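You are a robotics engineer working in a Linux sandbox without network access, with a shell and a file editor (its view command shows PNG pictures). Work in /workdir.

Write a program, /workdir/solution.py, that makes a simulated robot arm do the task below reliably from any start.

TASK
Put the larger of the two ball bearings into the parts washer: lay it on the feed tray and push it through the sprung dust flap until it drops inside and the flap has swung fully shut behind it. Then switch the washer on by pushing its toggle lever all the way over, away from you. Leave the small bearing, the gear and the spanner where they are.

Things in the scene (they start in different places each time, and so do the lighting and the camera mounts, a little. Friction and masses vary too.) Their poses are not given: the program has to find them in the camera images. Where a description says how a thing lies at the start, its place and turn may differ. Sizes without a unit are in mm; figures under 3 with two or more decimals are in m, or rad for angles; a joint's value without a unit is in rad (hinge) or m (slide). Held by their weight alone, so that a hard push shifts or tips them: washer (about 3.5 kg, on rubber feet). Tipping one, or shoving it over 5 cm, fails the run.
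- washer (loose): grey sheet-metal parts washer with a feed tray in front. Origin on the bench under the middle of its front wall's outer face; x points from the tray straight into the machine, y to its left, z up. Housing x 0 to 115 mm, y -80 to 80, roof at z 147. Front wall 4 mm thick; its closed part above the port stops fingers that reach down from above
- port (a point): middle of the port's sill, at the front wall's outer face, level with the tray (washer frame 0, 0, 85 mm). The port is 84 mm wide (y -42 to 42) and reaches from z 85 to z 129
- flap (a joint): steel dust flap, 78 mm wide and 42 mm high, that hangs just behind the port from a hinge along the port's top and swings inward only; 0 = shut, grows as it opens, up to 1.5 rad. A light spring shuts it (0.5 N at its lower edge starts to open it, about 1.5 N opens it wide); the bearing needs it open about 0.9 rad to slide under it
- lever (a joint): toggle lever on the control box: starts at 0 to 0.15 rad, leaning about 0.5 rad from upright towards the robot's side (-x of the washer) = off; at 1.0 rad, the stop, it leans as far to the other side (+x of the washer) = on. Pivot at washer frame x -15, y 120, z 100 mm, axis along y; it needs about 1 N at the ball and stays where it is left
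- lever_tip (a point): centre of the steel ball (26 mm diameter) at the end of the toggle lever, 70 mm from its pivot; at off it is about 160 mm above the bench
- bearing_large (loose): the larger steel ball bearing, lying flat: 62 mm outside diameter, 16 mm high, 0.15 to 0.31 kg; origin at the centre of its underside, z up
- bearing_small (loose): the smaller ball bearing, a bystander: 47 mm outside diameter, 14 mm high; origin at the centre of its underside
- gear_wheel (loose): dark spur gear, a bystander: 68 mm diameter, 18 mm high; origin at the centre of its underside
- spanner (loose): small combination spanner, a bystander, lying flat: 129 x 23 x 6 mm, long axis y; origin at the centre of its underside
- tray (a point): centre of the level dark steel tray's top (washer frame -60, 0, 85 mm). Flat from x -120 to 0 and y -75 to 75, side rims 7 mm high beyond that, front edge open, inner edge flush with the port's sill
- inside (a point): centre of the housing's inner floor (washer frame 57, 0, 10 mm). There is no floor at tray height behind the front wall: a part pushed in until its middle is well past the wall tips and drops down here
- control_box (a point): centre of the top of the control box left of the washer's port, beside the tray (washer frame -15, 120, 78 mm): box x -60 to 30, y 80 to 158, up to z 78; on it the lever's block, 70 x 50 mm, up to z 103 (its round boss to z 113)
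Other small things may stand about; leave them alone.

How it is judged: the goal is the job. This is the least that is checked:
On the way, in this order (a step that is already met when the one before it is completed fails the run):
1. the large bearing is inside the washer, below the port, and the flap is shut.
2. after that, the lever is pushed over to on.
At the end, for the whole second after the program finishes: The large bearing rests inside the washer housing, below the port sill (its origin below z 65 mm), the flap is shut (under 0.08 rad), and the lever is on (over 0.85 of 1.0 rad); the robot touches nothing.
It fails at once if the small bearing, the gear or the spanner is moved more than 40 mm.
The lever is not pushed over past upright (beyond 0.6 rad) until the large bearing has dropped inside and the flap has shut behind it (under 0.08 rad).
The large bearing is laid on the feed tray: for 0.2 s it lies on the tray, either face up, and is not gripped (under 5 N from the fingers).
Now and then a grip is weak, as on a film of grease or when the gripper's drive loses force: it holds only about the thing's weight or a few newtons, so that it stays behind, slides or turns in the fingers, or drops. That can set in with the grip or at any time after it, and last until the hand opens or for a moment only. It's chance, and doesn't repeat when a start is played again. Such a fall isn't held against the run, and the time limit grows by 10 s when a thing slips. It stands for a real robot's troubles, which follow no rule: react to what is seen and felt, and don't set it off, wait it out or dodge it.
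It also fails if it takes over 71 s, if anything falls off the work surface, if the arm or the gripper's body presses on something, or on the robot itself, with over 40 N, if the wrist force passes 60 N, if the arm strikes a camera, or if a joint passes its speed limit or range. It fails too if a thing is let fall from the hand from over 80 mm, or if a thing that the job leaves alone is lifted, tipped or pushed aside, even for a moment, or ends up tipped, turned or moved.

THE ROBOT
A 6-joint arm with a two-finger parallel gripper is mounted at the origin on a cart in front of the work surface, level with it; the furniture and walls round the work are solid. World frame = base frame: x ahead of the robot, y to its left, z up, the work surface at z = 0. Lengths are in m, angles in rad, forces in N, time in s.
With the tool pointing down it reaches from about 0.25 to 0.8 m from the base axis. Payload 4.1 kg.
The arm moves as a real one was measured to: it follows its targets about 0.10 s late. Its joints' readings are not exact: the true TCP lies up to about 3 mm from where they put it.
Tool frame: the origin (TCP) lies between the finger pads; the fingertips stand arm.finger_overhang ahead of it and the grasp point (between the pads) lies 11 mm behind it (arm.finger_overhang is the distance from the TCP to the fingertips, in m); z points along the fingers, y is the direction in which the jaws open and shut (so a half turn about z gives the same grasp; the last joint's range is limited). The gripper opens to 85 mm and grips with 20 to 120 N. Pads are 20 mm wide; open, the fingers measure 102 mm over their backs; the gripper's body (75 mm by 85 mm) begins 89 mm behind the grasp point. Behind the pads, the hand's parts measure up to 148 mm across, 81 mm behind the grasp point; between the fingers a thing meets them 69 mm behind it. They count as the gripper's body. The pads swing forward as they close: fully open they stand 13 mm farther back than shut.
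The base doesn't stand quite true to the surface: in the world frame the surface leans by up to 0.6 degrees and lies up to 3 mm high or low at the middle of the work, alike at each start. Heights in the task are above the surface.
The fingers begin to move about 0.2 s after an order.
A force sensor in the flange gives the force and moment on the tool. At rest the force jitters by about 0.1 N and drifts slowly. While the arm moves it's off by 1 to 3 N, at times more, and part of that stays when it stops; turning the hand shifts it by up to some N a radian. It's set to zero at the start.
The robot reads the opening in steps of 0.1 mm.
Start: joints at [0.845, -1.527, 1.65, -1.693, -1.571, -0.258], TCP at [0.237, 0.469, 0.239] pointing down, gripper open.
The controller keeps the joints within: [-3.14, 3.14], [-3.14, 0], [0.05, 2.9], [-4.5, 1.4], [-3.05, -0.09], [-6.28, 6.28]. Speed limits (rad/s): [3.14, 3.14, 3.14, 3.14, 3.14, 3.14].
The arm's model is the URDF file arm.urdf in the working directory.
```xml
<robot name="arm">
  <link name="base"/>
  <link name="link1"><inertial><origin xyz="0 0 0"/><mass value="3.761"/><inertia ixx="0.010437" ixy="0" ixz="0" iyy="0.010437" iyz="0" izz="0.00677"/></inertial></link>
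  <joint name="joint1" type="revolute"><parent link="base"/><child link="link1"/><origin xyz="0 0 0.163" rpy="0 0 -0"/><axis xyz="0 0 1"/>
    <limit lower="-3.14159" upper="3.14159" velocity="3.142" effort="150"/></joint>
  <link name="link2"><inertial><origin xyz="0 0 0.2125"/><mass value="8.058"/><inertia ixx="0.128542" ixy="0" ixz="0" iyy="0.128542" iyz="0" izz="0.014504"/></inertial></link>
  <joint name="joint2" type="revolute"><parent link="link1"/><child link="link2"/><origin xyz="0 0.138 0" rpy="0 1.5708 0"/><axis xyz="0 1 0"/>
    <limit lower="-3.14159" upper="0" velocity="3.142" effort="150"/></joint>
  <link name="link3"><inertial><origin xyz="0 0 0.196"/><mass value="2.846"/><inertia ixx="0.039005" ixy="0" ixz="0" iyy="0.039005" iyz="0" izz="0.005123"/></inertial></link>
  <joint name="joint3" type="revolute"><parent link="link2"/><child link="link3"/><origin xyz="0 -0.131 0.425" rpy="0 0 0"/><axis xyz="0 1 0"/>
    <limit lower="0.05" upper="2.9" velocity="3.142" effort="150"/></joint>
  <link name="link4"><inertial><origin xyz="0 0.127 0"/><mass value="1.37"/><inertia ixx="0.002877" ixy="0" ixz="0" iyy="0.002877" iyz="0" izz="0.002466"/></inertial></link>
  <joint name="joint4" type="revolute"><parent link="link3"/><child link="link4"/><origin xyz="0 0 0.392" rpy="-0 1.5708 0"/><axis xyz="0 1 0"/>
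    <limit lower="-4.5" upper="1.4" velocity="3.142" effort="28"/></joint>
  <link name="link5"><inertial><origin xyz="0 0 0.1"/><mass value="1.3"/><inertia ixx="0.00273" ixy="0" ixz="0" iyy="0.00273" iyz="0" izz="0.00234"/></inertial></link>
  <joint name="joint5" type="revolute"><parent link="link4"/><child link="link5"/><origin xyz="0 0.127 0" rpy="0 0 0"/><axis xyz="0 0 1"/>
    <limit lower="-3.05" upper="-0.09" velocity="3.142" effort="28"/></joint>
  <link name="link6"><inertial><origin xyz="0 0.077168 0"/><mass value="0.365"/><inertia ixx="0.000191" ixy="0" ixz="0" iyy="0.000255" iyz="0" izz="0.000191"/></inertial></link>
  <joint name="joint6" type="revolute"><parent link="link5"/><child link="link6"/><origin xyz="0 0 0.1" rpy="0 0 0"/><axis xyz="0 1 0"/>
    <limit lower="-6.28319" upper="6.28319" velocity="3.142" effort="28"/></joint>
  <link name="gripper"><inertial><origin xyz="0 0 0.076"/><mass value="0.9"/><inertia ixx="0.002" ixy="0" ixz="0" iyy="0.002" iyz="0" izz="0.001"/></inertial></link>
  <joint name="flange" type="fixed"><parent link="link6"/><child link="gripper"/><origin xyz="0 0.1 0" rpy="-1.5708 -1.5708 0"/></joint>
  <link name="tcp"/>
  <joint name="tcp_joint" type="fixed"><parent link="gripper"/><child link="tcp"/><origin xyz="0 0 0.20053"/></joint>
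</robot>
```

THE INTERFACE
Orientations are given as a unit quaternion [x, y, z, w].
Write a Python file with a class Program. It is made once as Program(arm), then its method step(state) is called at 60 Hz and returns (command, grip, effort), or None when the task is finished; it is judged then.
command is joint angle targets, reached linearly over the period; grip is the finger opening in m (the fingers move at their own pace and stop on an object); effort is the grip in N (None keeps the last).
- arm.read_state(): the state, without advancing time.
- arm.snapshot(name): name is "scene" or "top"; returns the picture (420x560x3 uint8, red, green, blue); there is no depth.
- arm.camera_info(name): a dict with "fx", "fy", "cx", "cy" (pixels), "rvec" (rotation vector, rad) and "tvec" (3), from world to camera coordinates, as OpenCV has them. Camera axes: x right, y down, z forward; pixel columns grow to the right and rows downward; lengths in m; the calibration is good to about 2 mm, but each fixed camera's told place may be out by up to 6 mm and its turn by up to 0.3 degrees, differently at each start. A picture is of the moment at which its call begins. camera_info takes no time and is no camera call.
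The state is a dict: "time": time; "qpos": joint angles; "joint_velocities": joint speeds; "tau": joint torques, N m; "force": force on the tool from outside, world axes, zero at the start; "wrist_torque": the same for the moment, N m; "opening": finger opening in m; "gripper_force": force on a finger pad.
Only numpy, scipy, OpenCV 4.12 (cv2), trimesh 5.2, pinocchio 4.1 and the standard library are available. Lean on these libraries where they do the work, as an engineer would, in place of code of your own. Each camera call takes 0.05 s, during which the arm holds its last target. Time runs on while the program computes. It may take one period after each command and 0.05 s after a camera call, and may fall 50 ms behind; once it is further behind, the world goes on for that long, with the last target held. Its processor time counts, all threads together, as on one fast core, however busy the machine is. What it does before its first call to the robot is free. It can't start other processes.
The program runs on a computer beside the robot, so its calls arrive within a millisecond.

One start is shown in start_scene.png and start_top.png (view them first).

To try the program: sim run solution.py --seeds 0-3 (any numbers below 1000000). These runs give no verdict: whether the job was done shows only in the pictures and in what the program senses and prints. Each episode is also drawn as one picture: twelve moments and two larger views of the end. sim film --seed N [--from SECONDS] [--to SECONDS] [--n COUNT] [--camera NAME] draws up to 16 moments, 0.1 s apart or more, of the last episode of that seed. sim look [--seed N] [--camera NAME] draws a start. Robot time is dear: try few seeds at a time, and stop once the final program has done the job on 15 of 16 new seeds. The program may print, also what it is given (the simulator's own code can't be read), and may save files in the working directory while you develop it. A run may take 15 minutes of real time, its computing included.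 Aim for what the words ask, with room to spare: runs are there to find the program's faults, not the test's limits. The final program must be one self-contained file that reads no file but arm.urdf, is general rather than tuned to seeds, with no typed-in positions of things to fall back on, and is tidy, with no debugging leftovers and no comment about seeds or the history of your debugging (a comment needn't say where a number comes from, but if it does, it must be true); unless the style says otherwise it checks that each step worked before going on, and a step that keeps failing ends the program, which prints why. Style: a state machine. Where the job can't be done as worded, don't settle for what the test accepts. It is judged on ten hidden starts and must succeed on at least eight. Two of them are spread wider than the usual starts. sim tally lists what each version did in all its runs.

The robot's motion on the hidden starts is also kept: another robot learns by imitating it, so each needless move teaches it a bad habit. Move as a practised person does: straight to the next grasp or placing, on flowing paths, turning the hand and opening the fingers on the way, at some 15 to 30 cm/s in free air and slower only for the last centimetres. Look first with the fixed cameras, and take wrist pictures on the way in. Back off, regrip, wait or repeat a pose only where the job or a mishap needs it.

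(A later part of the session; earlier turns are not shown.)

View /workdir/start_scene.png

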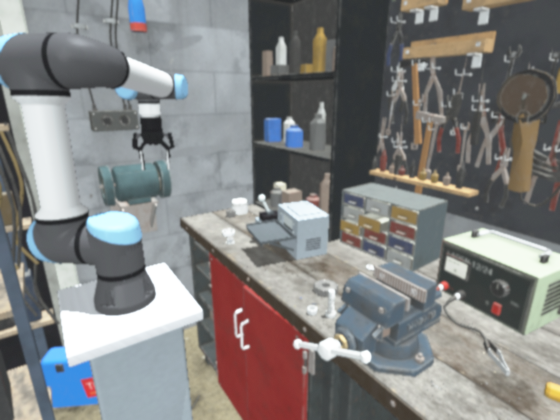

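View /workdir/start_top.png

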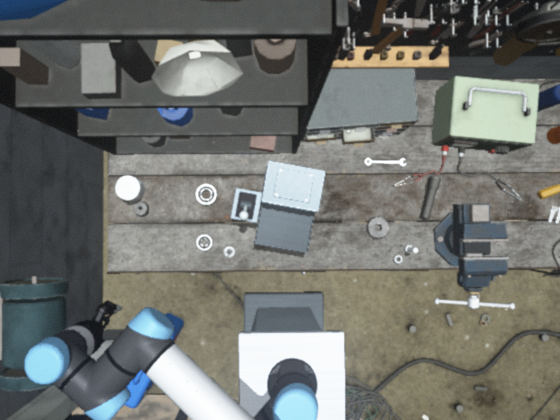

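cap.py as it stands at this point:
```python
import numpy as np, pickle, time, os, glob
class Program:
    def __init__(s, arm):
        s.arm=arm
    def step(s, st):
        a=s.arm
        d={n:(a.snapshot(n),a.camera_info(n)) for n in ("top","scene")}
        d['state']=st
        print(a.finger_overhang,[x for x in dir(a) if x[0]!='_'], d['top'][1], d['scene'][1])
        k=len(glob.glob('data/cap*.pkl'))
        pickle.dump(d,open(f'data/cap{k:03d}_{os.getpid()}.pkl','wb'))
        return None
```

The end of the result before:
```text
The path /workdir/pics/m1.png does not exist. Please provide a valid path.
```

```bash
cd /workdir; ls -la pics; sim look --seed 5 --camera top
```

```text
total 9664
drwxr-xr-x 2 agent agent   4096 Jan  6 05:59 .
drwxr-xr-x 4 agent agent   4096 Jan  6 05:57 ..
-rw-r--r-- 1 agent agent 292753 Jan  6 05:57 look_1.png
-rw-r--r-- 1 agent agent 384130 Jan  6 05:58 look_10.png
-rw-r--r-- 1 agent agent 383472 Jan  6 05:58 look_11.png
-rw-r--r-- 1 agent agent 380989 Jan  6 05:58 look_12.png
-rw-r--r-- 1 agent agent 379397 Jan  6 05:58 look_13.png
-rw-r--r-- 1 agent agent 384821 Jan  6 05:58 look_14.png
-rw-r--r-- 1 agent agent 383512 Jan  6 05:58 look_15.png
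-rw-r--r-- 1 agent agent 374806 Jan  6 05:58 look_16.png
-rw-r--r-- 1 agent agent 382739 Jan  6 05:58 look_17.png
-rw-r--r-- 1 agent agent 376818 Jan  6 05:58 look_18.png
-rw-r--r-- 1 agent agent 382041 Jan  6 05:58 look_19.png
-rw-r--r-- 1 agent agent 387351 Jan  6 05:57 look_2.png
-rw-r--r-- 1 agent agent 376965 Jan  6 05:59 look_20.png
-rw-r--r-- 1 agent agent 381611 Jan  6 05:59 look_21.png
-rw-r--r-- 1 agent agent 380049 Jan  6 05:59 look_22.png
-rw-r--r-- 1 agent agent 378536 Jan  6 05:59 look_23.png
-rw-r--r-- 1 agent agent 383819 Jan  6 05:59 look_24.png
-rw-r--r-- 1 agent agent 383297 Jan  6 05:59 look_25.png
-rw-r--r-- 1 agent agent 385872 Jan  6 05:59 look_26.png
-rw-r--r-- 1 agent agent 380180 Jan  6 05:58 look_3.png
-rw-r--r-- 1 agent agent 383136 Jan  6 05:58 look_4.png
-rw-r--r-- 1 agent agent 387351 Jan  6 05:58 look_5.png
-rw-r--r-- 1 agent agent 380674 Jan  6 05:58 look_6.png
-rw-r--r-- 1 agent agent 382797 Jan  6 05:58 look_7.png
-rw-r--r-- 1 agent agent 384426 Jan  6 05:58 look_8.png
-rw-r--r-- 1 agent agent 380887 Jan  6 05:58 look_9.png
picture: /workdir/pics/look_27.png
```

```bash
cd /workdir; python - <<'E'
import cv2,numpy as np
ims=[cv2.imread(f'pics/look_{s+3}.png') for s in range(24)]
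print(ims[0].shape)
T=[cv2.resize(i[120:290,100:460],None,fx=1.5,fy=1.5,interpolation=cv2.INTER_CUBIC) for i in ims]
for k in range(2):
  cv2.imwrite(f'pics/m{k}.png',np.vstack([np.hstack(T[k*12+r*3:k*12+r*3+3]) for r in range(4)]))
E
```

View /workdir/pics/m0.png

View /workdir/pics/m1.png

```text
(420, 560, 3)
```

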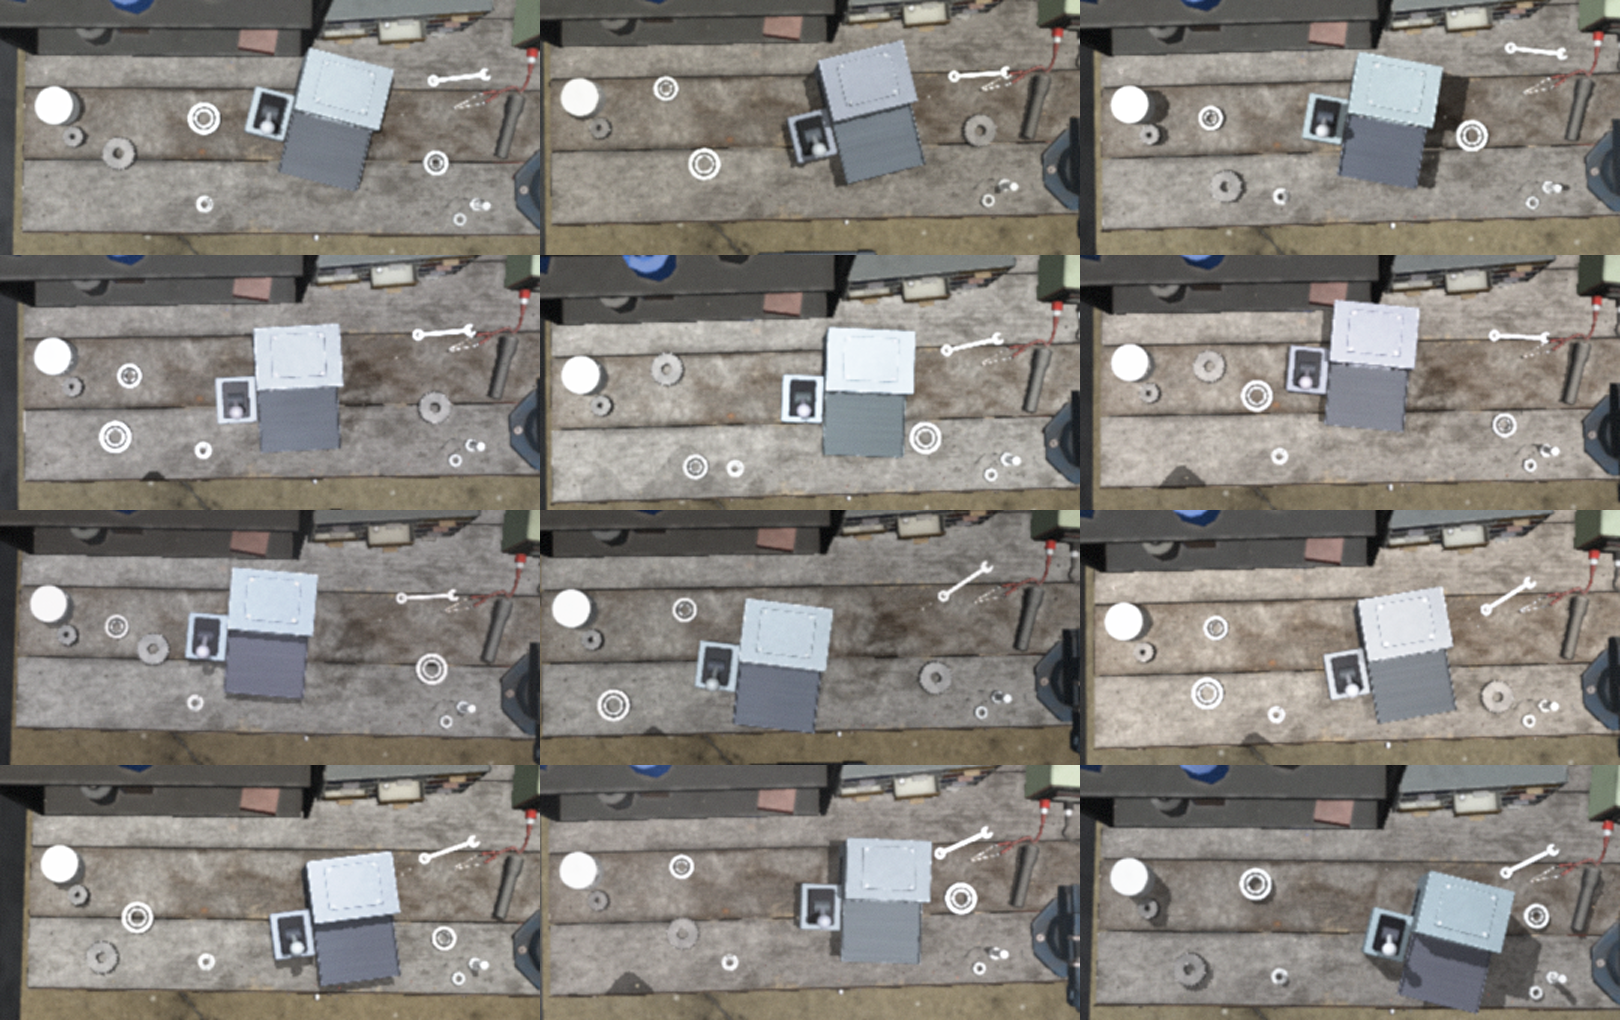

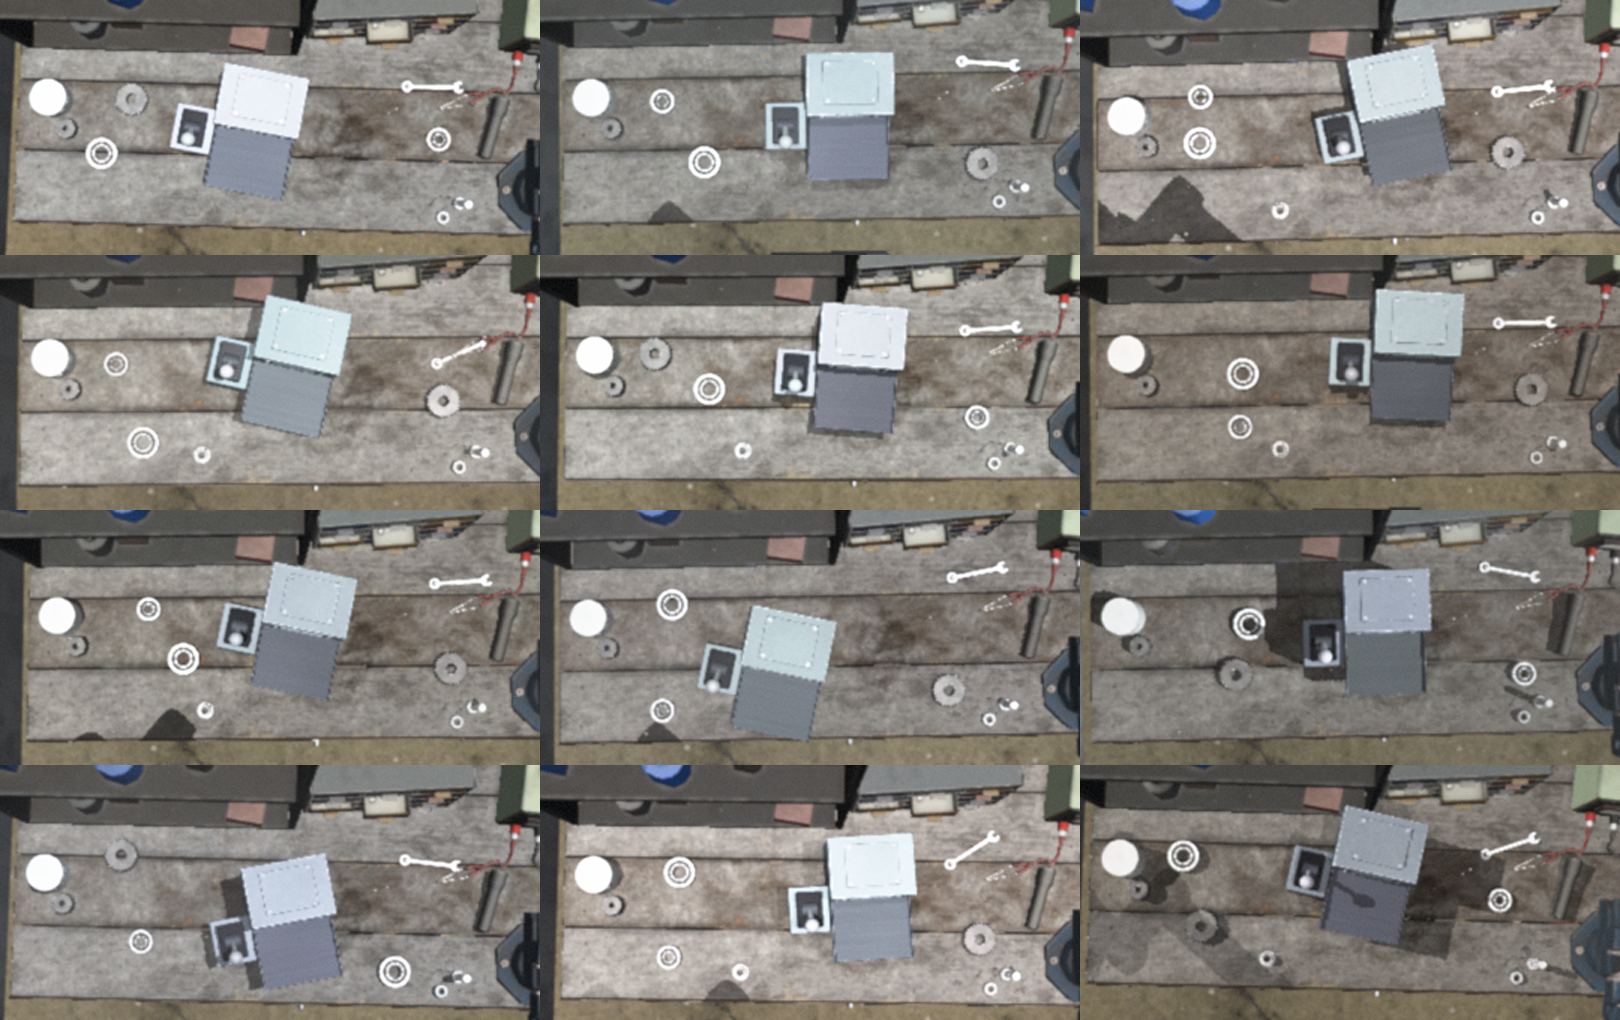

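```bash
cd /workdir; python - <<'E'
import cv2,numpy as np,pickle,glob
rows=[]
for f in sorted(glob.glob('data/cap*')):
    d=pickle.load(open(f,'rb'))
    r=[]
    for n in('top','scene'):
        im,c=d[n]
        R=cv2.Rodrigues(c['rvec'])[0]; print(n,-R.T@c['tvec'],R[2])
        if n=='top': r.append(cv2.resize(im[140:270,190:360,::-1],None,fx=5,fy=5,interpolation=cv2.INTER_CUBIC))
        else: r.append(cv2.resize(im[170:300,200:370,::-1],None,fx=5,fy=5,interpolation=cv2.INTER_CUBIC))
    rows.append(np.hstack(r))
    c=d['top'][1];R=cv2.Rodrigues(c['rvec'])[0];C=-R.T@c['tvec']
    for px in[(110,270),(110,150),(440,240),(285,200),(128,187),(229,252),(410,248),(320,135)]:
        v=R.T@np.array([(px[0]-c['cx'])/c['fx'],(px[1]-c['cy'])/c['fy'],1]);print(px,(C-v*C[2]/v[2]).round(3),end=';')
    print()
cv2.imwrite('pics/z0.png',np.vstack(rows[:2]));cv2.imwrite('pics/z1.png',np.vstack(rows[2:]))
print(d['state'])
E
```

View /workdir/pics/z0.png

View /workdir/pics/z1.png

```text
top [0.45846941 0.05460508 1.45591846] [ 0.05152052  0.00808766 -0.99863919]
scene [-0.11997929 -0.92100485  0.49725177] [ 0.52613582  0.79103348 -0.31216525]
(110, 270) [0.353 0.573 0.   ];(110, 150) [0.726 0.569 0.   ];(440, 240) [ 0.415 -0.447  0.   ];(285, 200) [0.553 0.026 0.   ];(128, 187) [0.608 0.514 0.   ];(229, 252) [0.397 0.204 0.   ];(410, 248) [ 0.394 -0.353  0.   ];(320, 135) [ 0.753 -0.089  0.   ];
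top [0.47230748 0.06227915 1.4271415 ] [ 0.02917126 -0.00133512 -0.99957354]
scene [-0.09912097 -0.90228978  0.4915053 ] [ 0.52947997  0.79094888 -0.30667708]
(110, 270) [0.332 0.555 0.   ];(110, 150) [0.696 0.551 0.   ];(440, 240) [ 0.403 -0.446  0.   ];(285, 200) [0.533 0.021 0.   ];(128, 187) [0.582 0.498 0.   ];(229, 252) [0.379 0.194 0.   ];(410, 248) [ 0.381 -0.354  0.   ];(320, 135) [ 0.73  -0.089  0.   ];
top [0.47373901 0.05420518 1.45089145] [ 0.0370911   0.00768221 -0.99928236]
scene [-0.11044277 -0.90935109  0.5016127 ] [ 0.5158501   0.79992604 -0.30662192]
(110, 270) [0.339 0.568 0.   ];(110, 150) [0.71  0.568 0.   ];(440, 240) [ 0.419 -0.448  0.   ];(285, 200) [0.548 0.026 0.   ];(128, 187) [0.594 0.512 0.   ];(229, 252) [0.39 0.2  0.  ];(410, 248) [ 0.395 -0.356  0.   ];(320, 135) [ 0.748 -0.085  0.   ];
top [0.47251403 0.07294634 1.43168147] [ 0.05373962  0.00388281 -0.99854743]
scene [-0.11528158 -0.92066037  0.48867914] [ 0.52235819  0.79680046 -0.3037284 ]
(110, 270) [0.356 0.57  0.   ];(110, 150) [0.723 0.578 0.   ];(440, 240) [ 0.45 -0.43  0.  ];(285, 200) [0.57 0.04 0.  ];(128, 187) [0.609 0.52  0.   ];(229, 252) [0.411 0.21  0.   ];(410, 248) [ 0.425 -0.339  0.   ];(320, 135) [ 0.77  -0.067  0.   ];
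{'time': 0.0, 'qpos': array([ 0.844896, -1.527108,  1.649616, -1.6932  , -1.5708  , -0.25812 ]), 'joint_velocities': array([ 5.73697925e-04, -3.64021789e-04, -1.46881176e-03, -1.28508001e-04,
       -1.22564643e-03, -4.71168051e-05]), 'tau': array([ 9.72202277e-02, -2.50048416e+01, -2.29298800e+01, -2.50779421e+00,
        4.83883870e-04,  3.94492370e-03]), 'force': array([0., 0., 0.]), 'wrist_torque': array([-4.09593247e-05, -5.76310784e-04,  3.48616387e-04]), 'gripper_force': 0.0, 'opening': 0.08536}
```

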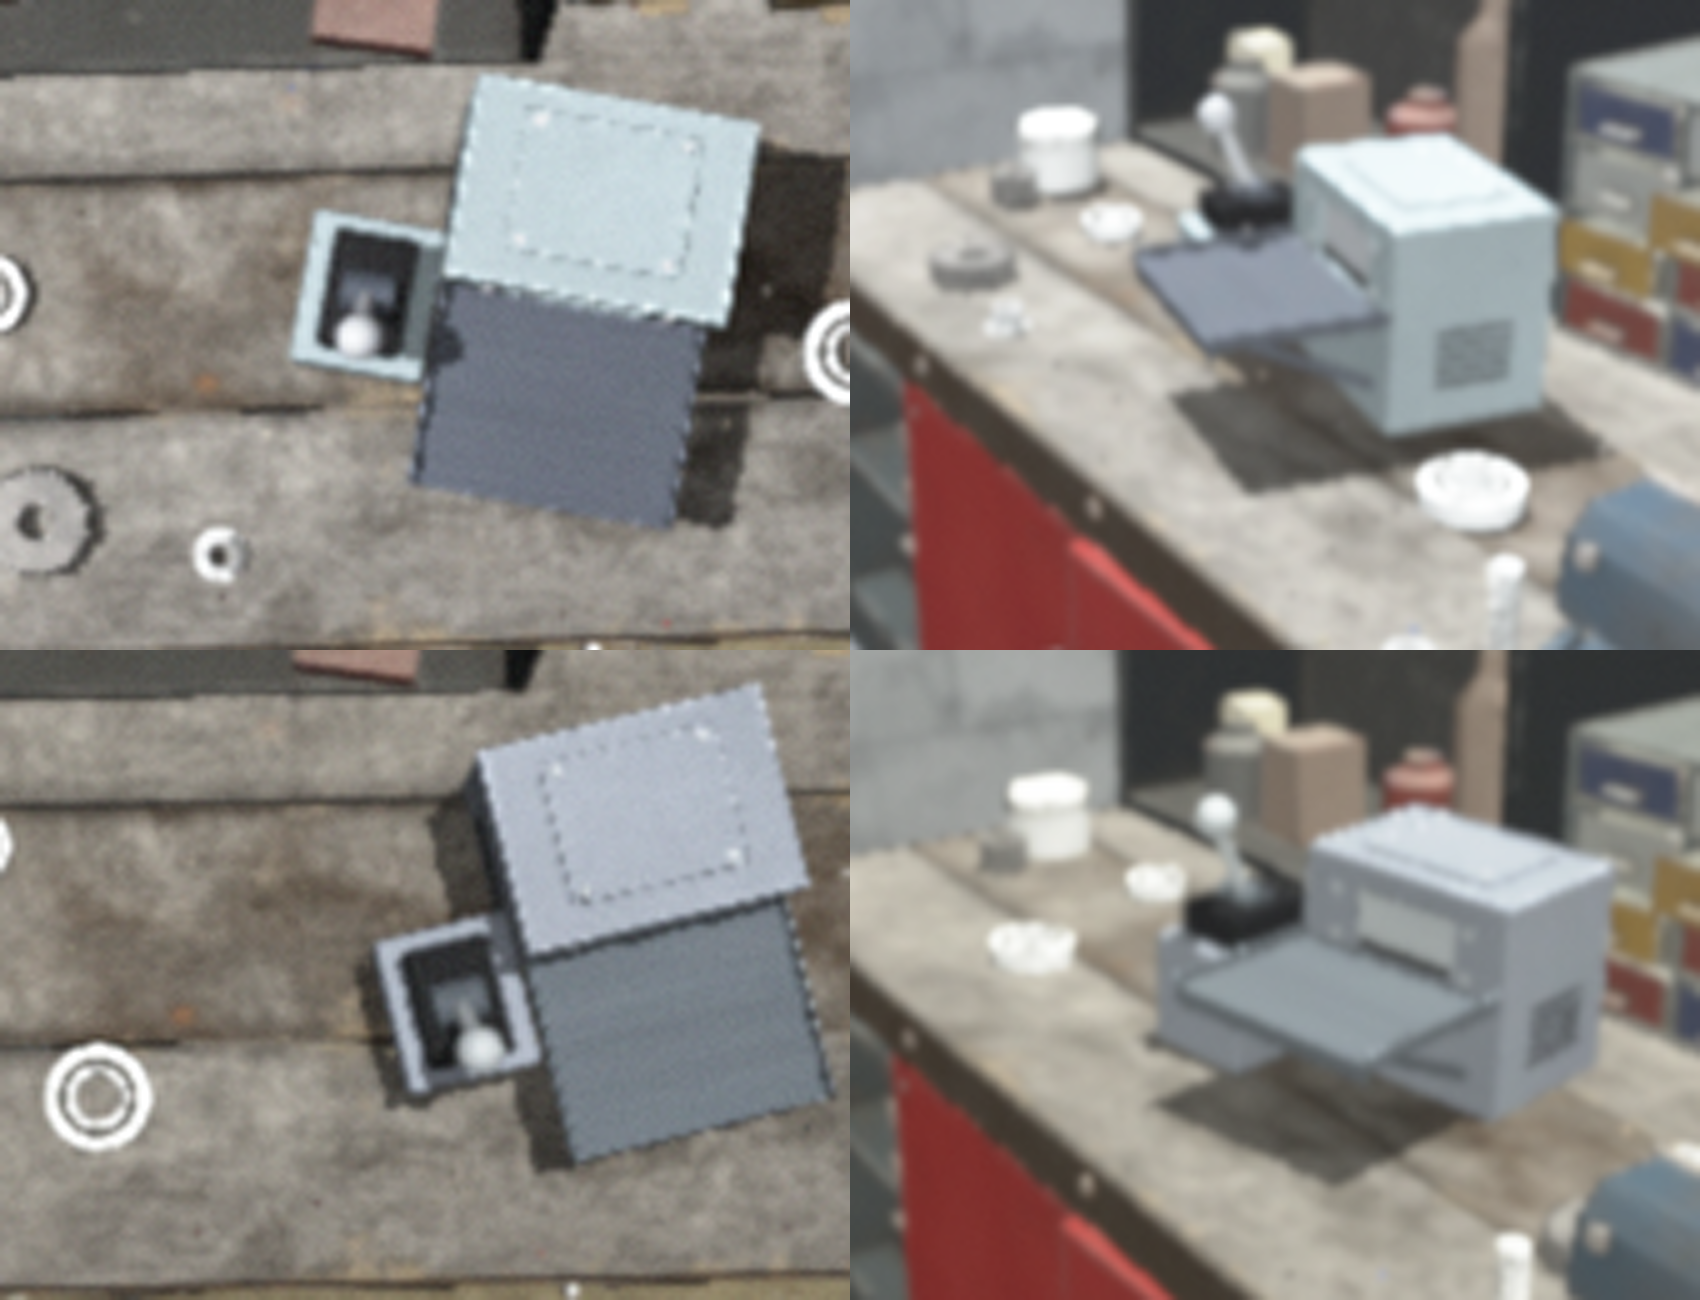

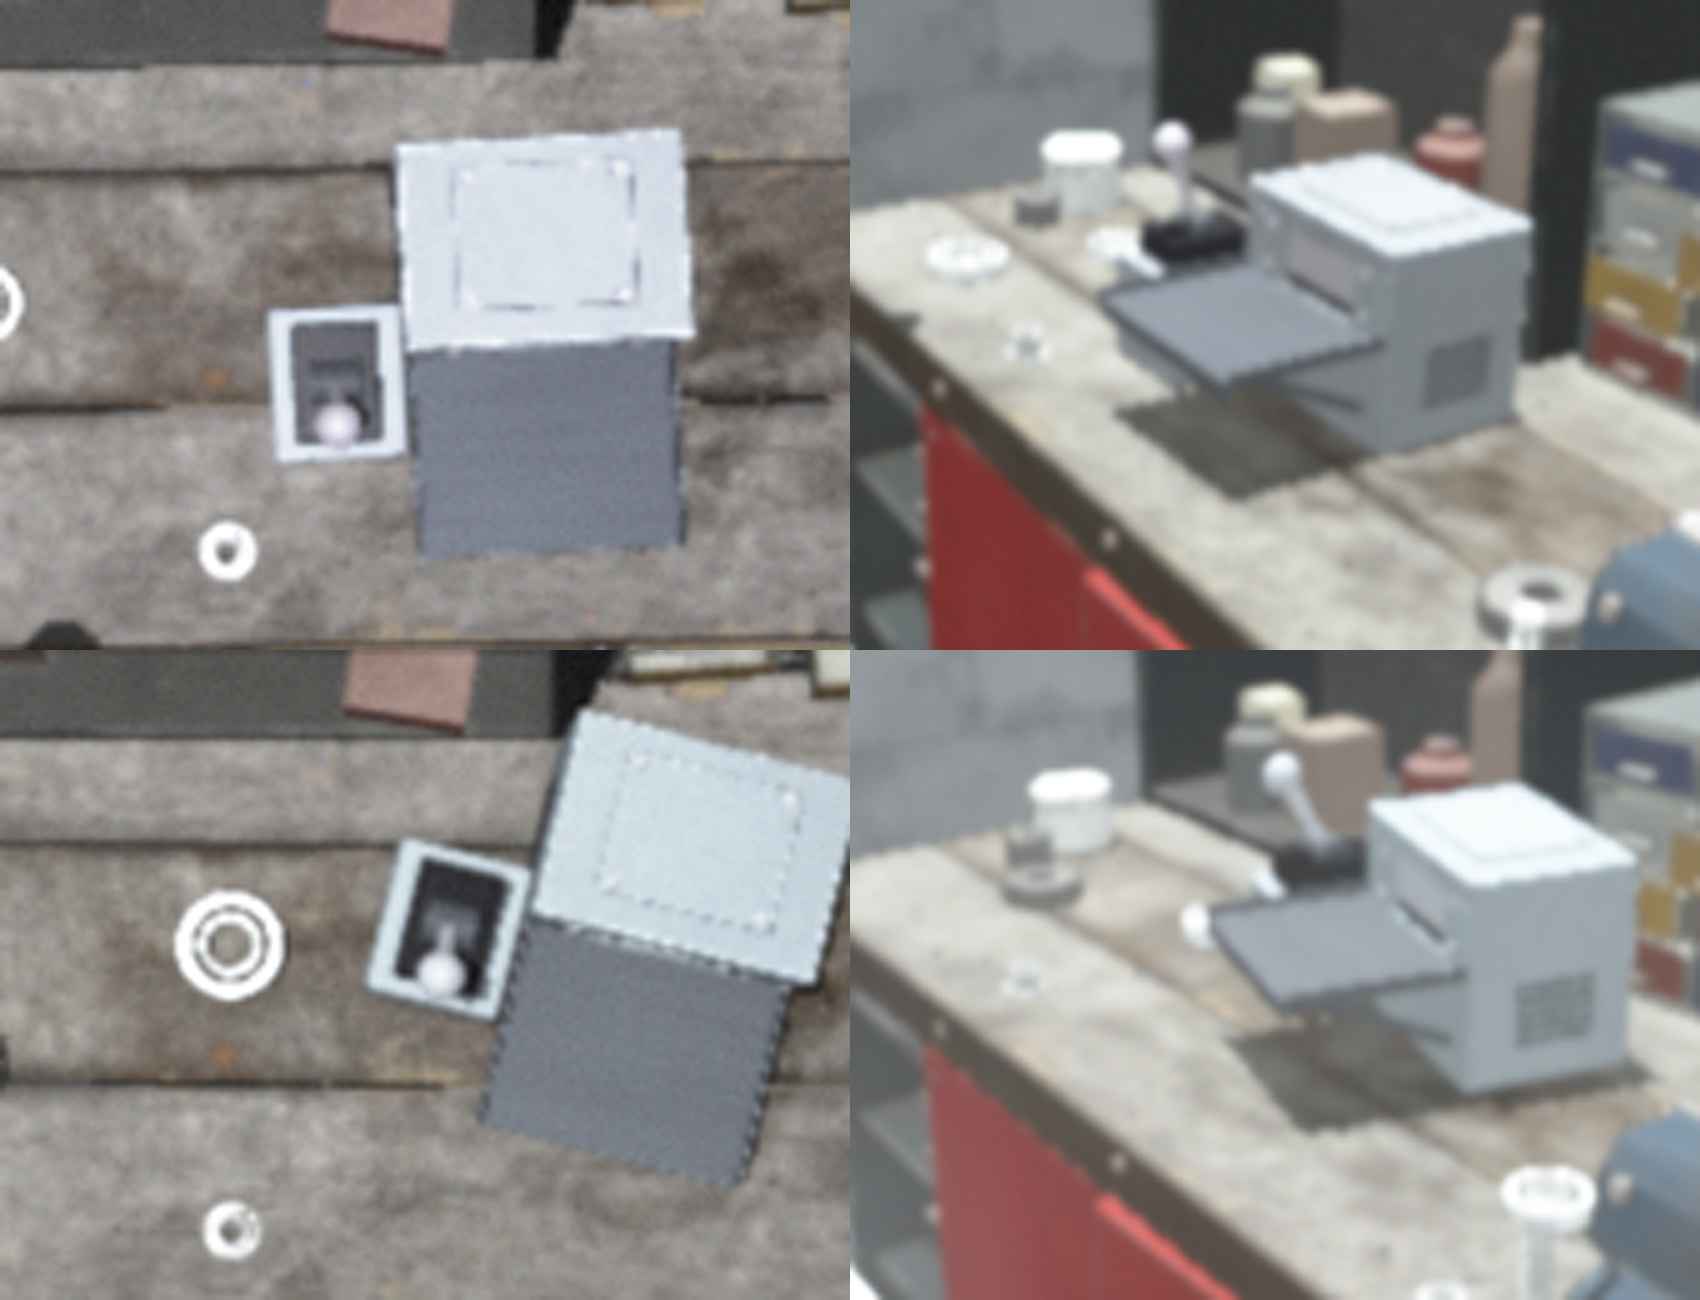

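```bash
cd /workdir; sed -i '/print(/d' cap.py; sim run cap.py --seeds 4-27 | tail -2; ls data | wc -l; python - <<'E'
import cv2,numpy as np,pickle,glob
fs=sorted(glob.glob('data/cap*'))
d=pickle.load(open(fs[0],'rb'));e=pickle.load(open(fs[7],'rb'))
up=lambda i:cv2.resize(i[:,:,::-1],None,fx=2.5,fy=2.5,interpolation=cv2.INTER_CUBIC)
cv2.imwrite('pics/z0.png',np.vstack([np.hstack([up(x['top'][0][220:420,0:350]),up(x['scene'][0][20:220,0:280])]) for x in (d,e)]))
import pinocchio as pin
m=pin.buildModelFromUrdf('arm.urdf');D=m.createData();pin.framesForwardKinematics(m,D,d['state']['qpos'])
for n in ['link1','link2','link3','link4','link5','link6','tcp']:print(n,D.oMf[m.getFrameId(n)])
E
```

View /workdir/pics/z0.png

```text
  peaks (forces smoothed over 0.04 s; joint_speed as a share of its limit): {'wrist_N': 0.02, 'joint_speed': 0.0}
24 run
28
link1   R =
  0.6638 -0.74791        0
 0.74791   0.6638        0
       0        0        1
  p =     0     0 0.163

link2   R =
  0.663166   -0.74791  0.0290015
  0.747196     0.6638  0.0326763
-0.0436901          0   0.999045
  p = -0.103212 0.0916044     0.163

link3   R =
  -0.08112   -0.74791   0.658825
-0.0913987     0.6638   0.742304
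 -0.992505          0  -0.122205
  p = 0.00709026   0.018534   0.587594

link4   R =
-7.41287e-05     -0.74791       0.6638
-8.35215e-05       0.6638      0.74791
          -1            0 -0.000111673
  p =  0.26535 0.309517  0.53969

link5   R =
     0.74791 -7.13815e-05       0.6638
     -0.6638 -8.59598e-05      0.74791
 3.67321e-06           -1 -0.000111673
  p = 0.170365  0.39382  0.53969

link6   R =
    0.892566 -7.13815e-05     0.450917
   -0.450917 -8.59598e-05     0.892566
-2.49519e-05           -1 -0.000108912
  p = 0.236745 0.468611 0.539678

tcp   R =
    0.450914     0.892568 -6.81029e-05
    0.892568    -0.450914 -8.76161e-05
-0.000108912 -2.12791e-05           -1
  p = 0.236724 0.468585 0.239148
```

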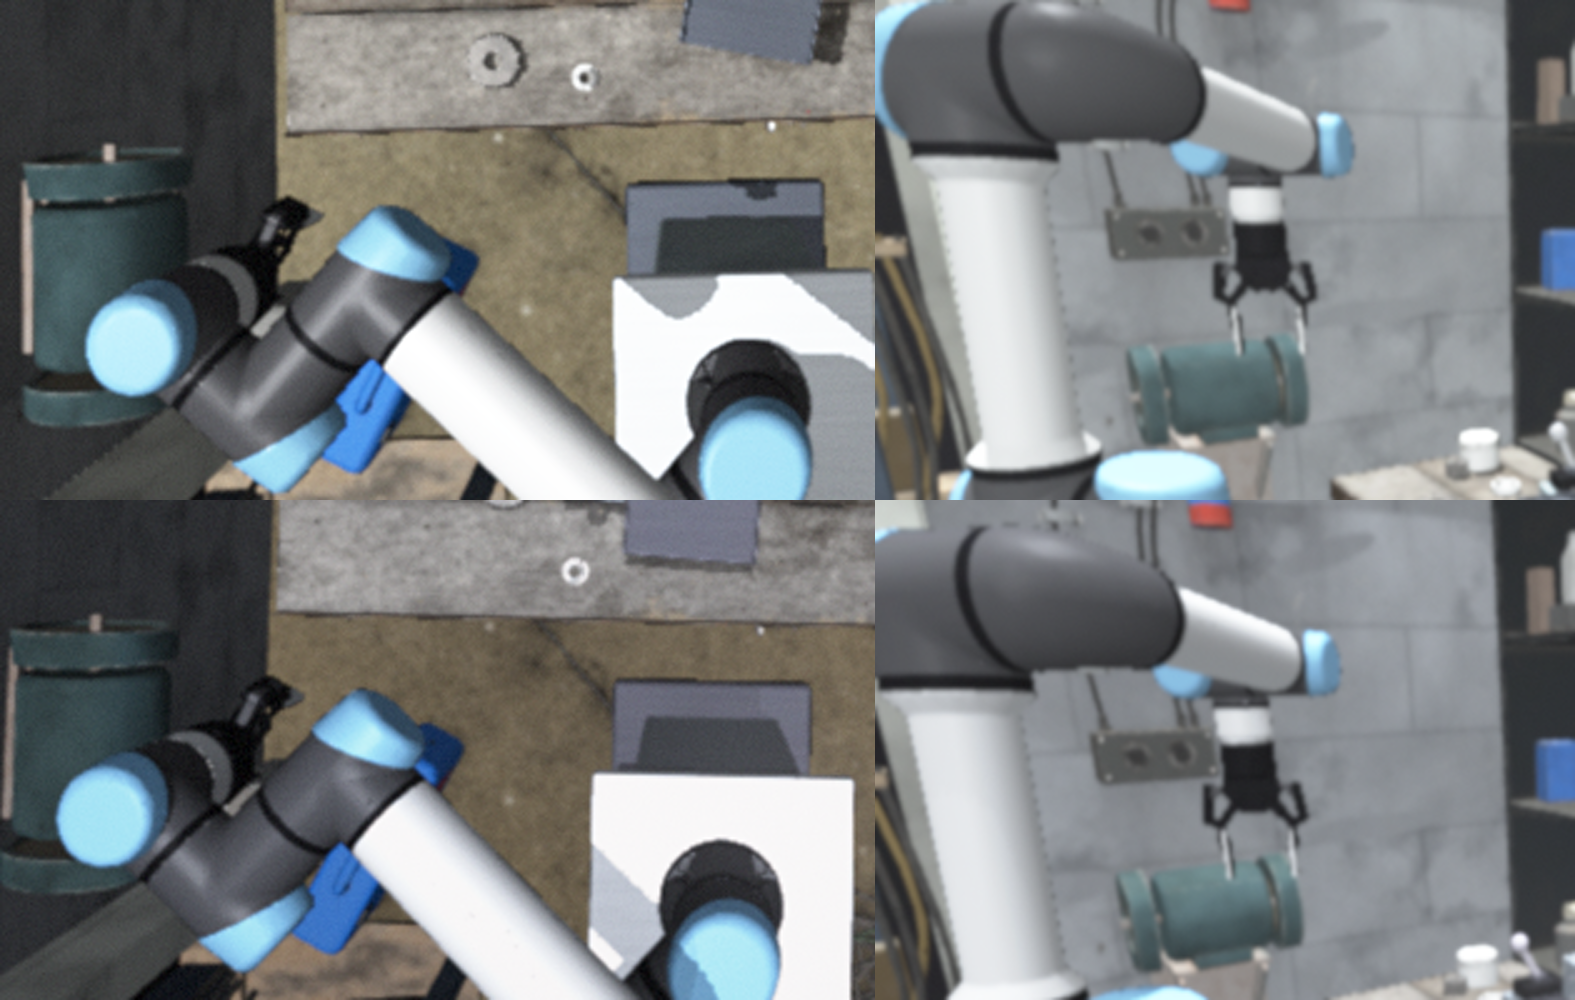

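```bash
cd /workdir; cat > vis.py <<'E'
import cv2
import numpy as np
from scipy.ndimage import map_coordinates
from scipy.optimize import least_squares
from scipy.spatial.transform import Rotation

BEARING_R, BEARING_H = 0.031, 0.016
TRAY_Z, ROOF_Z = 0.085, 0.147
VIEW = (0.25, 0.85, -0.60, 0.65)

def rectangle(x0, x1, y0, y1, z):
    c = [(x0, y0, z), (x1, y0, z), (x1, y1, z), (x0, y1, z)]
    return [(c[i], c[(i + 1) % 4]) for i in range(4)]

ROOF_EDGES = rectangle(0, 0.115, -0.080, 0.080, ROOF_Z)
LOW_EDGES = [((-0.120, -0.078, TRAY_Z), (-0.120, 0.078, TRAY_Z)),
             ((-0.120, -0.078, 0.090), (-0.005, -0.078, 0.090)),
             ((-0.120, 0.078, 0.090), (-0.065, 0.078, 0.090)),
             ((-0.060, 0.085, 0.078), (-0.060, 0.158, 0.078)),
             ((-0.060, 0.158, 0.078), (0.030, 0.158, 0.078)),
             ((0.030, 0.095, 0.078), (0.030, 0.158, 0.078))]

def edge_points(edges, spacing):
    points, tangents = [], []
    for a, b in np.array(edges):
        length = np.linalg.norm(b - a)
        n = max(2, int(length / spacing))
        points += [a + (b - a) * s for s in (np.arange(n) + 1) / (n + 1)]
        tangents += [(b - a) / length] * n
    return np.array(points), np.array(tangents)

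def turn(yaw):
    c, s = np.cos(yaw), np.sin(yaw)
    return np.array([[c, -s, 0], [s, c, 0], [0, 0, 1]])

def to_world(pose, p):
    return np.asarray(p) @ turn(pose[2]).T + [pose[0], pose[1], 0]

class Camera:
    def __init__(self, info):
        self.K = np.array([[info["fx"], 0, info["cx"]], [0, info["fy"], info["cy"]], [0, 0, 1]])
        self.R = cv2.Rodrigues(np.array(info["rvec"], float))[0]
        self.centre = -self.R.T @ np.array(info["tvec"])

    def moved(self, d):
        import copy
        c=copy.copy(self); c.centre=self.centre+d[:3]; c.R=self.R@cv2.Rodrigues(np.array(d[3:6]))[0]
        return c

    def project(self, p):
        h = (np.asarray(p) - self.centre) @ (self.K @ self.R).T
        return h[..., :2] / h[..., 2:]

    def on_plane(self, pixel, z):
        ray = self.R.T @ np.linalg.solve(self.K, [pixel[0], pixel[1], 1])
        return self.centre + ray * (z - self.centre[2]) / ray[2]

    def plan_view(self, image, z, cell):
        x0, x1, y0, y1 = VIEW
        grid = np.array([[0, cell, x0], [cell, 0, y0], [0, 0, z]]) - np.outer(self.centre, [0, 0, 1])
        size = (int((y1 - y0) / cell), int((x1 - x0) / cell))
        return cv2.warpPerspective(image, self.K @ self.R @ grid, size, borderMode=cv2.BORDER_REPLICATE,
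                                   flags=cv2.INTER_LINEAR | cv2.WARP_INVERSE_MAP)

def sample(image, pixels):
    p = np.asarray(pixels, np.float32)
    flat = p.reshape(-1, p.shape[-2], 2)
    return cv2.remap(image, flat, None, cv2.INTER_CUBIC, borderMode=cv2.BORDER_REPLICATE).reshape(p.shape[:-1] + image.shape[2:])

def find_edges(image, camera, points, tangents, reach):
    pixels = camera.project(points)
    along = camera.project(points + 1e-3 * tangents) - pixels
    along /= np.linalg.norm(along, axis=1, keepdims=True)
    normals = along[:, ::-1] * [1, -1]
    steps = np.arange(-reach - 0.5, reach + 0.51, 0.125)
    lines = pixels[:, None] + steps[None, :, None] * normals[:, None]
    profile = np.mean([sample(image, lines + k * along[:, None]) for k in (-1, 0, 1)], axis=0)
    slope = np.linalg.norm(profile[:, 8:] - profile[:, :-8], axis=2)
    best = slope.argmax(axis=1)
    good = (best > 0) & (best < slope.shape[1] - 1) & (slope.max(axis=1) > 8)
    return pixels + steps[4:-4][best, None] * normals, normals, good

def search_washer(image, camera):
    cell, half = 0.005, 38
    smooth = cv2.GaussianBlur(image, (0, 0), 0.8)
    layers = []
    for edges, z in ((ROOF_EDGES, ROOF_Z), (LOW_EDGES, TRAY_Z)):
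        view = camera.plan_view(smooth, z, cell)
        g = cv2.Sobel(view, cv2.CV_32F, 0, 1) + 1j * cv2.Sobel(view, cv2.CV_32F, 1, 0)
        field = (g * g).sum(axis=2) / ((np.abs(g) ** 2).sum(axis=2) + 60.0 ** 2)
        field = cv2.GaussianBlur(np.dstack([field.real, field.imag]).astype(np.float32), (0, 0), 0.7)
        layers.append((np.pad(field, ((half, half), (half, half), (0, 0))), *edge_points(edges, 0.015)))
    rows, cols = view.shape[:2]
    best = (-np.inf, None)
    for yaw in np.arange(-1.0, 1.01, 0.05):
        score, count = np.zeros((rows, cols), np.float32), 0
        for field, points, tangents in layers:
            lengthwise = field @ np.float32([np.cos(2 * yaw), np.sin(2 * yaw)])
            offsets = np.rint(points @ turn(yaw).T / cell).astype(int) + half
            for (i, j, _), tangent in zip(offsets, tangents):
                window = lengthwise[i:i + rows, j:j + cols]
                score += window if tangent[1] else -window
            count += len(points)
        _, top, _, (j, i) = cv2.minMaxLoc(score / count)
        if top > best[0]:
            best = (top, np.array([VIEW[0] + i * cell, VIEW[2] + j * cell, yaw]))
    return best

def fit_washer(image, camera, pose):
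    points, tangents = edge_points(ROOF_EDGES + LOW_EDGES, 0.006)
    for reach in (3, 1.5):
        seen, normals, good = find_edges(image, camera, to_world(pose, points), tangents @ turn(pose[2]).T, reach)
        def misfit(p):
            return ((camera.project(to_world(p, points)) - seen) * normals).sum(axis=1)[good]
        fit = least_squares(misfit, pose, loss="soft_l1", f_scale=0.3, x_scale=[0.003, 0.003, 0.03])
        pose = fit.x
    r=np.full(len(points),np.nan); r[good]=fit.fun
    return pose, np.sum(np.abs(fit.fun) < 0.8) / len(points), r
E
cat > t1.py <<'E'
from vis import *
import pickle,glob,time
T=[];RR=[];prof=[]
for f in sorted(glob.glob('data/cap*')):
    d=pickle.load(open(f,'rb')); im=d['top'][0].astype(np.float32); c=Camera(d['top'][1])
    t=time.process_time(); s,p=search_washer(im,c); t1=time.process_time(); q,ok,r=fit_washer(im,c,p); t2=time.process_time()
    RR.append(r)
    print(f'{s:.2f}',p.round(3),q.round(4),f'{ok:.2f} {t1-t:.3f} {t2-t1:.3f}')
    o=c.project(to_world(q,[0,.03,.1])).astype(int)-55
    v=cv2.resize(d['top'][0][o[1]:o[1]+110,o[0]:o[0]+110,::-1],None,fx=2.3,fy=2.3,interpolation=cv2.INTER_CUBIC)
    for pt in c.project(to_world(q,edge_points(ROOF_EDGES+LOW_EDGES,.015)[0])): cv2.circle(v,tuple(np.rint((pt-o+.5)*2.3-.5).astype(int)),1,(0,0,255),-1)
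    T.append(v)
cv2.imwrite('pics/m0.png',np.vstack([np.hstack(T[i*7:i*7+7]) for i in range(4)]))
RR=np.array(RR);k=0
for e in ROOF_EDGES+LOW_EDGES:
    n=len(edge_points([e],.006)[0]); m=np.nanmedian(RR[:,k:k+n],axis=1);print(e,np.nanmean(m).round(2),np.nanstd(m).round(2));k+=n
E
python t1.py
```

View /workdir/pics/m0.png

```text
0.78 [ 0.545 -0.03  -0.2  ] [ 0.5435 -0.0294 -0.2137] 0.94 0.057 0.011
0.71 [ 0.545 -0.08   0.25 ] [ 0.5425 -0.0785  0.2168] 0.85 0.053 0.011
0.69 [ 0.515 -0.01   0.05 ] [ 0.5168 -0.01    0.0313] 0.90 0.050 0.009
0.74 [ 0.56  -0.065 -0.25 ] [ 0.5632 -0.063  -0.2486] 0.88 0.045 0.010
0.74 [ 0.53 -0.07 -0.1 ] [ 0.5299 -0.0693 -0.0847] 0.88 0.058 0.013
0.73 [ 0.475  0.075 -0.15 ] [ 0.4731  0.0757 -0.1457] 0.88 0.053 0.010
0.69 [ 0.57  0.   -0.1 ] [ 0.5677  0.0016 -0.1204] 0.85 0.044 0.007
0.72 [ 0.54   0.035 -0.05 ] [ 0.5372  0.0358 -0.0673] 0.92 0.043 0.007
0.72 [ 0.51 -0.12 -0.05] [ 0.5098 -0.1184 -0.0739] 0.86 0.044 0.008
0.77 [ 0.505 -0.075  0.15 ] [ 0.5043 -0.0755  0.132 ] 0.93 0.045 0.007
0.76 [ 0.46  -0.145 -0.25 ] [ 0.4596 -0.1475 -0.242 ] 0.92 0.045 0.009
0.80 [ 0.495 -0.1    0.15 ] [ 0.4923 -0.1003  0.1303] 0.88 0.047 0.009
0.74 [ 0.53   0.065 -0.15 ] [ 0.5291  0.0671 -0.1715] 0.86 0.048 0.008
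0.71 [ 0.57  -0.045  0.15 ] [ 0.5703 -0.0457  0.1738] 0.86 0.043 0.010
0.78 [ 0.545 -0.02   0.   ] [ 0.545  -0.0218 -0.0104] 0.87 0.043 0.007
0.75 [ 0.56   0.005 -0.25 ] [ 0.5621  0.0059 -0.2361] 0.87 0.040 0.007
0.74 [ 0.565 -0.07  -0.1  ] [ 0.5658 -0.0726 -0.0753] 0.92 0.044 0.008
0.77 [ 0.555 -0.05  -0.1  ] [ 0.5545 -0.0484 -0.0837] 0.94 0.042 0.007
0.68 [ 0.55  -0.005 -0.2  ] [ 0.5498 -0.0037 -0.2222] 0.85 0.044 0.007
0.69 [ 0.47  0.1  -0.25] [ 0.4735  0.0985 -0.2316] 0.82 0.041 0.007
0.69 [ 0.54  -0.045  0.   ] [ 5.414e-01 -4.650e-02  5.000e-04] 0.83 0.043 0.008
0.72 [ 0.505 -0.01   0.2  ] [ 0.5062 -0.0094  0.199 ] 0.89 0.043 0.007
0.72 [ 0.545 -0.07   0.05 ] [ 0.5462 -0.0728  0.0644] 0.85 0.040 0.007
0.76 [ 0.565 -0.02  -0.2  ] [ 0.5636 -0.021  -0.2067] 0.91 0.047 0.008
0.79 [ 0.54 -0.11  0.  ] [ 0.5413 -0.1081 -0.0016] 0.88 0.040 0.008
0.70 [ 0.5   -0.115  0.1  ] [ 0.5019 -0.1162  0.0952] 0.88 0.045 0.007
0.76 [ 0.535 -0.095 -0.05 ] [ 0.5331 -0.0965 -0.0684] 0.93 0.054 0.009
0.78 [ 0.5  -0.16 -0.1 ] [ 0.5012 -0.1581 -0.0941] 0.87 0.046 0.009
((0, -0.08, 0.147), (0.115, -0.08, 0.147)) 0.08 0.16
((0.115, -0.08, 0.147), (0.115, 0.08, 0.147)) -0.04 0.14
((0.115, 0.08, 0.147), (0, 0.08, 0.147)) -0.25 0.17
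((0, 0.08, 0.147), (0, -0.08, 0.147)) -0.01 0.16
((-0.12, -0.078, 0.085), (-0.12, 0.078, 0.085)) 0.14 0.34
((-0.12, -0.078, 0.09), (-0.005, -0.078, 0.09)) -0.55 0.35
((-0.12, 0.078, 0.09), (-0.065, 0.078, 0.09)) 0.16 0.46
((-0.06, 0.085, 0.078), (-0.06, 0.158, 0.078)) 0.11 0.12
((-0.06, 0.158, 0.078), (0.03, 0.158, 0.078)) -0.15 0.21
((0.03, 0.095, 0.078), (0.03, 0.158, 0.078)) -0.36 0.17
```

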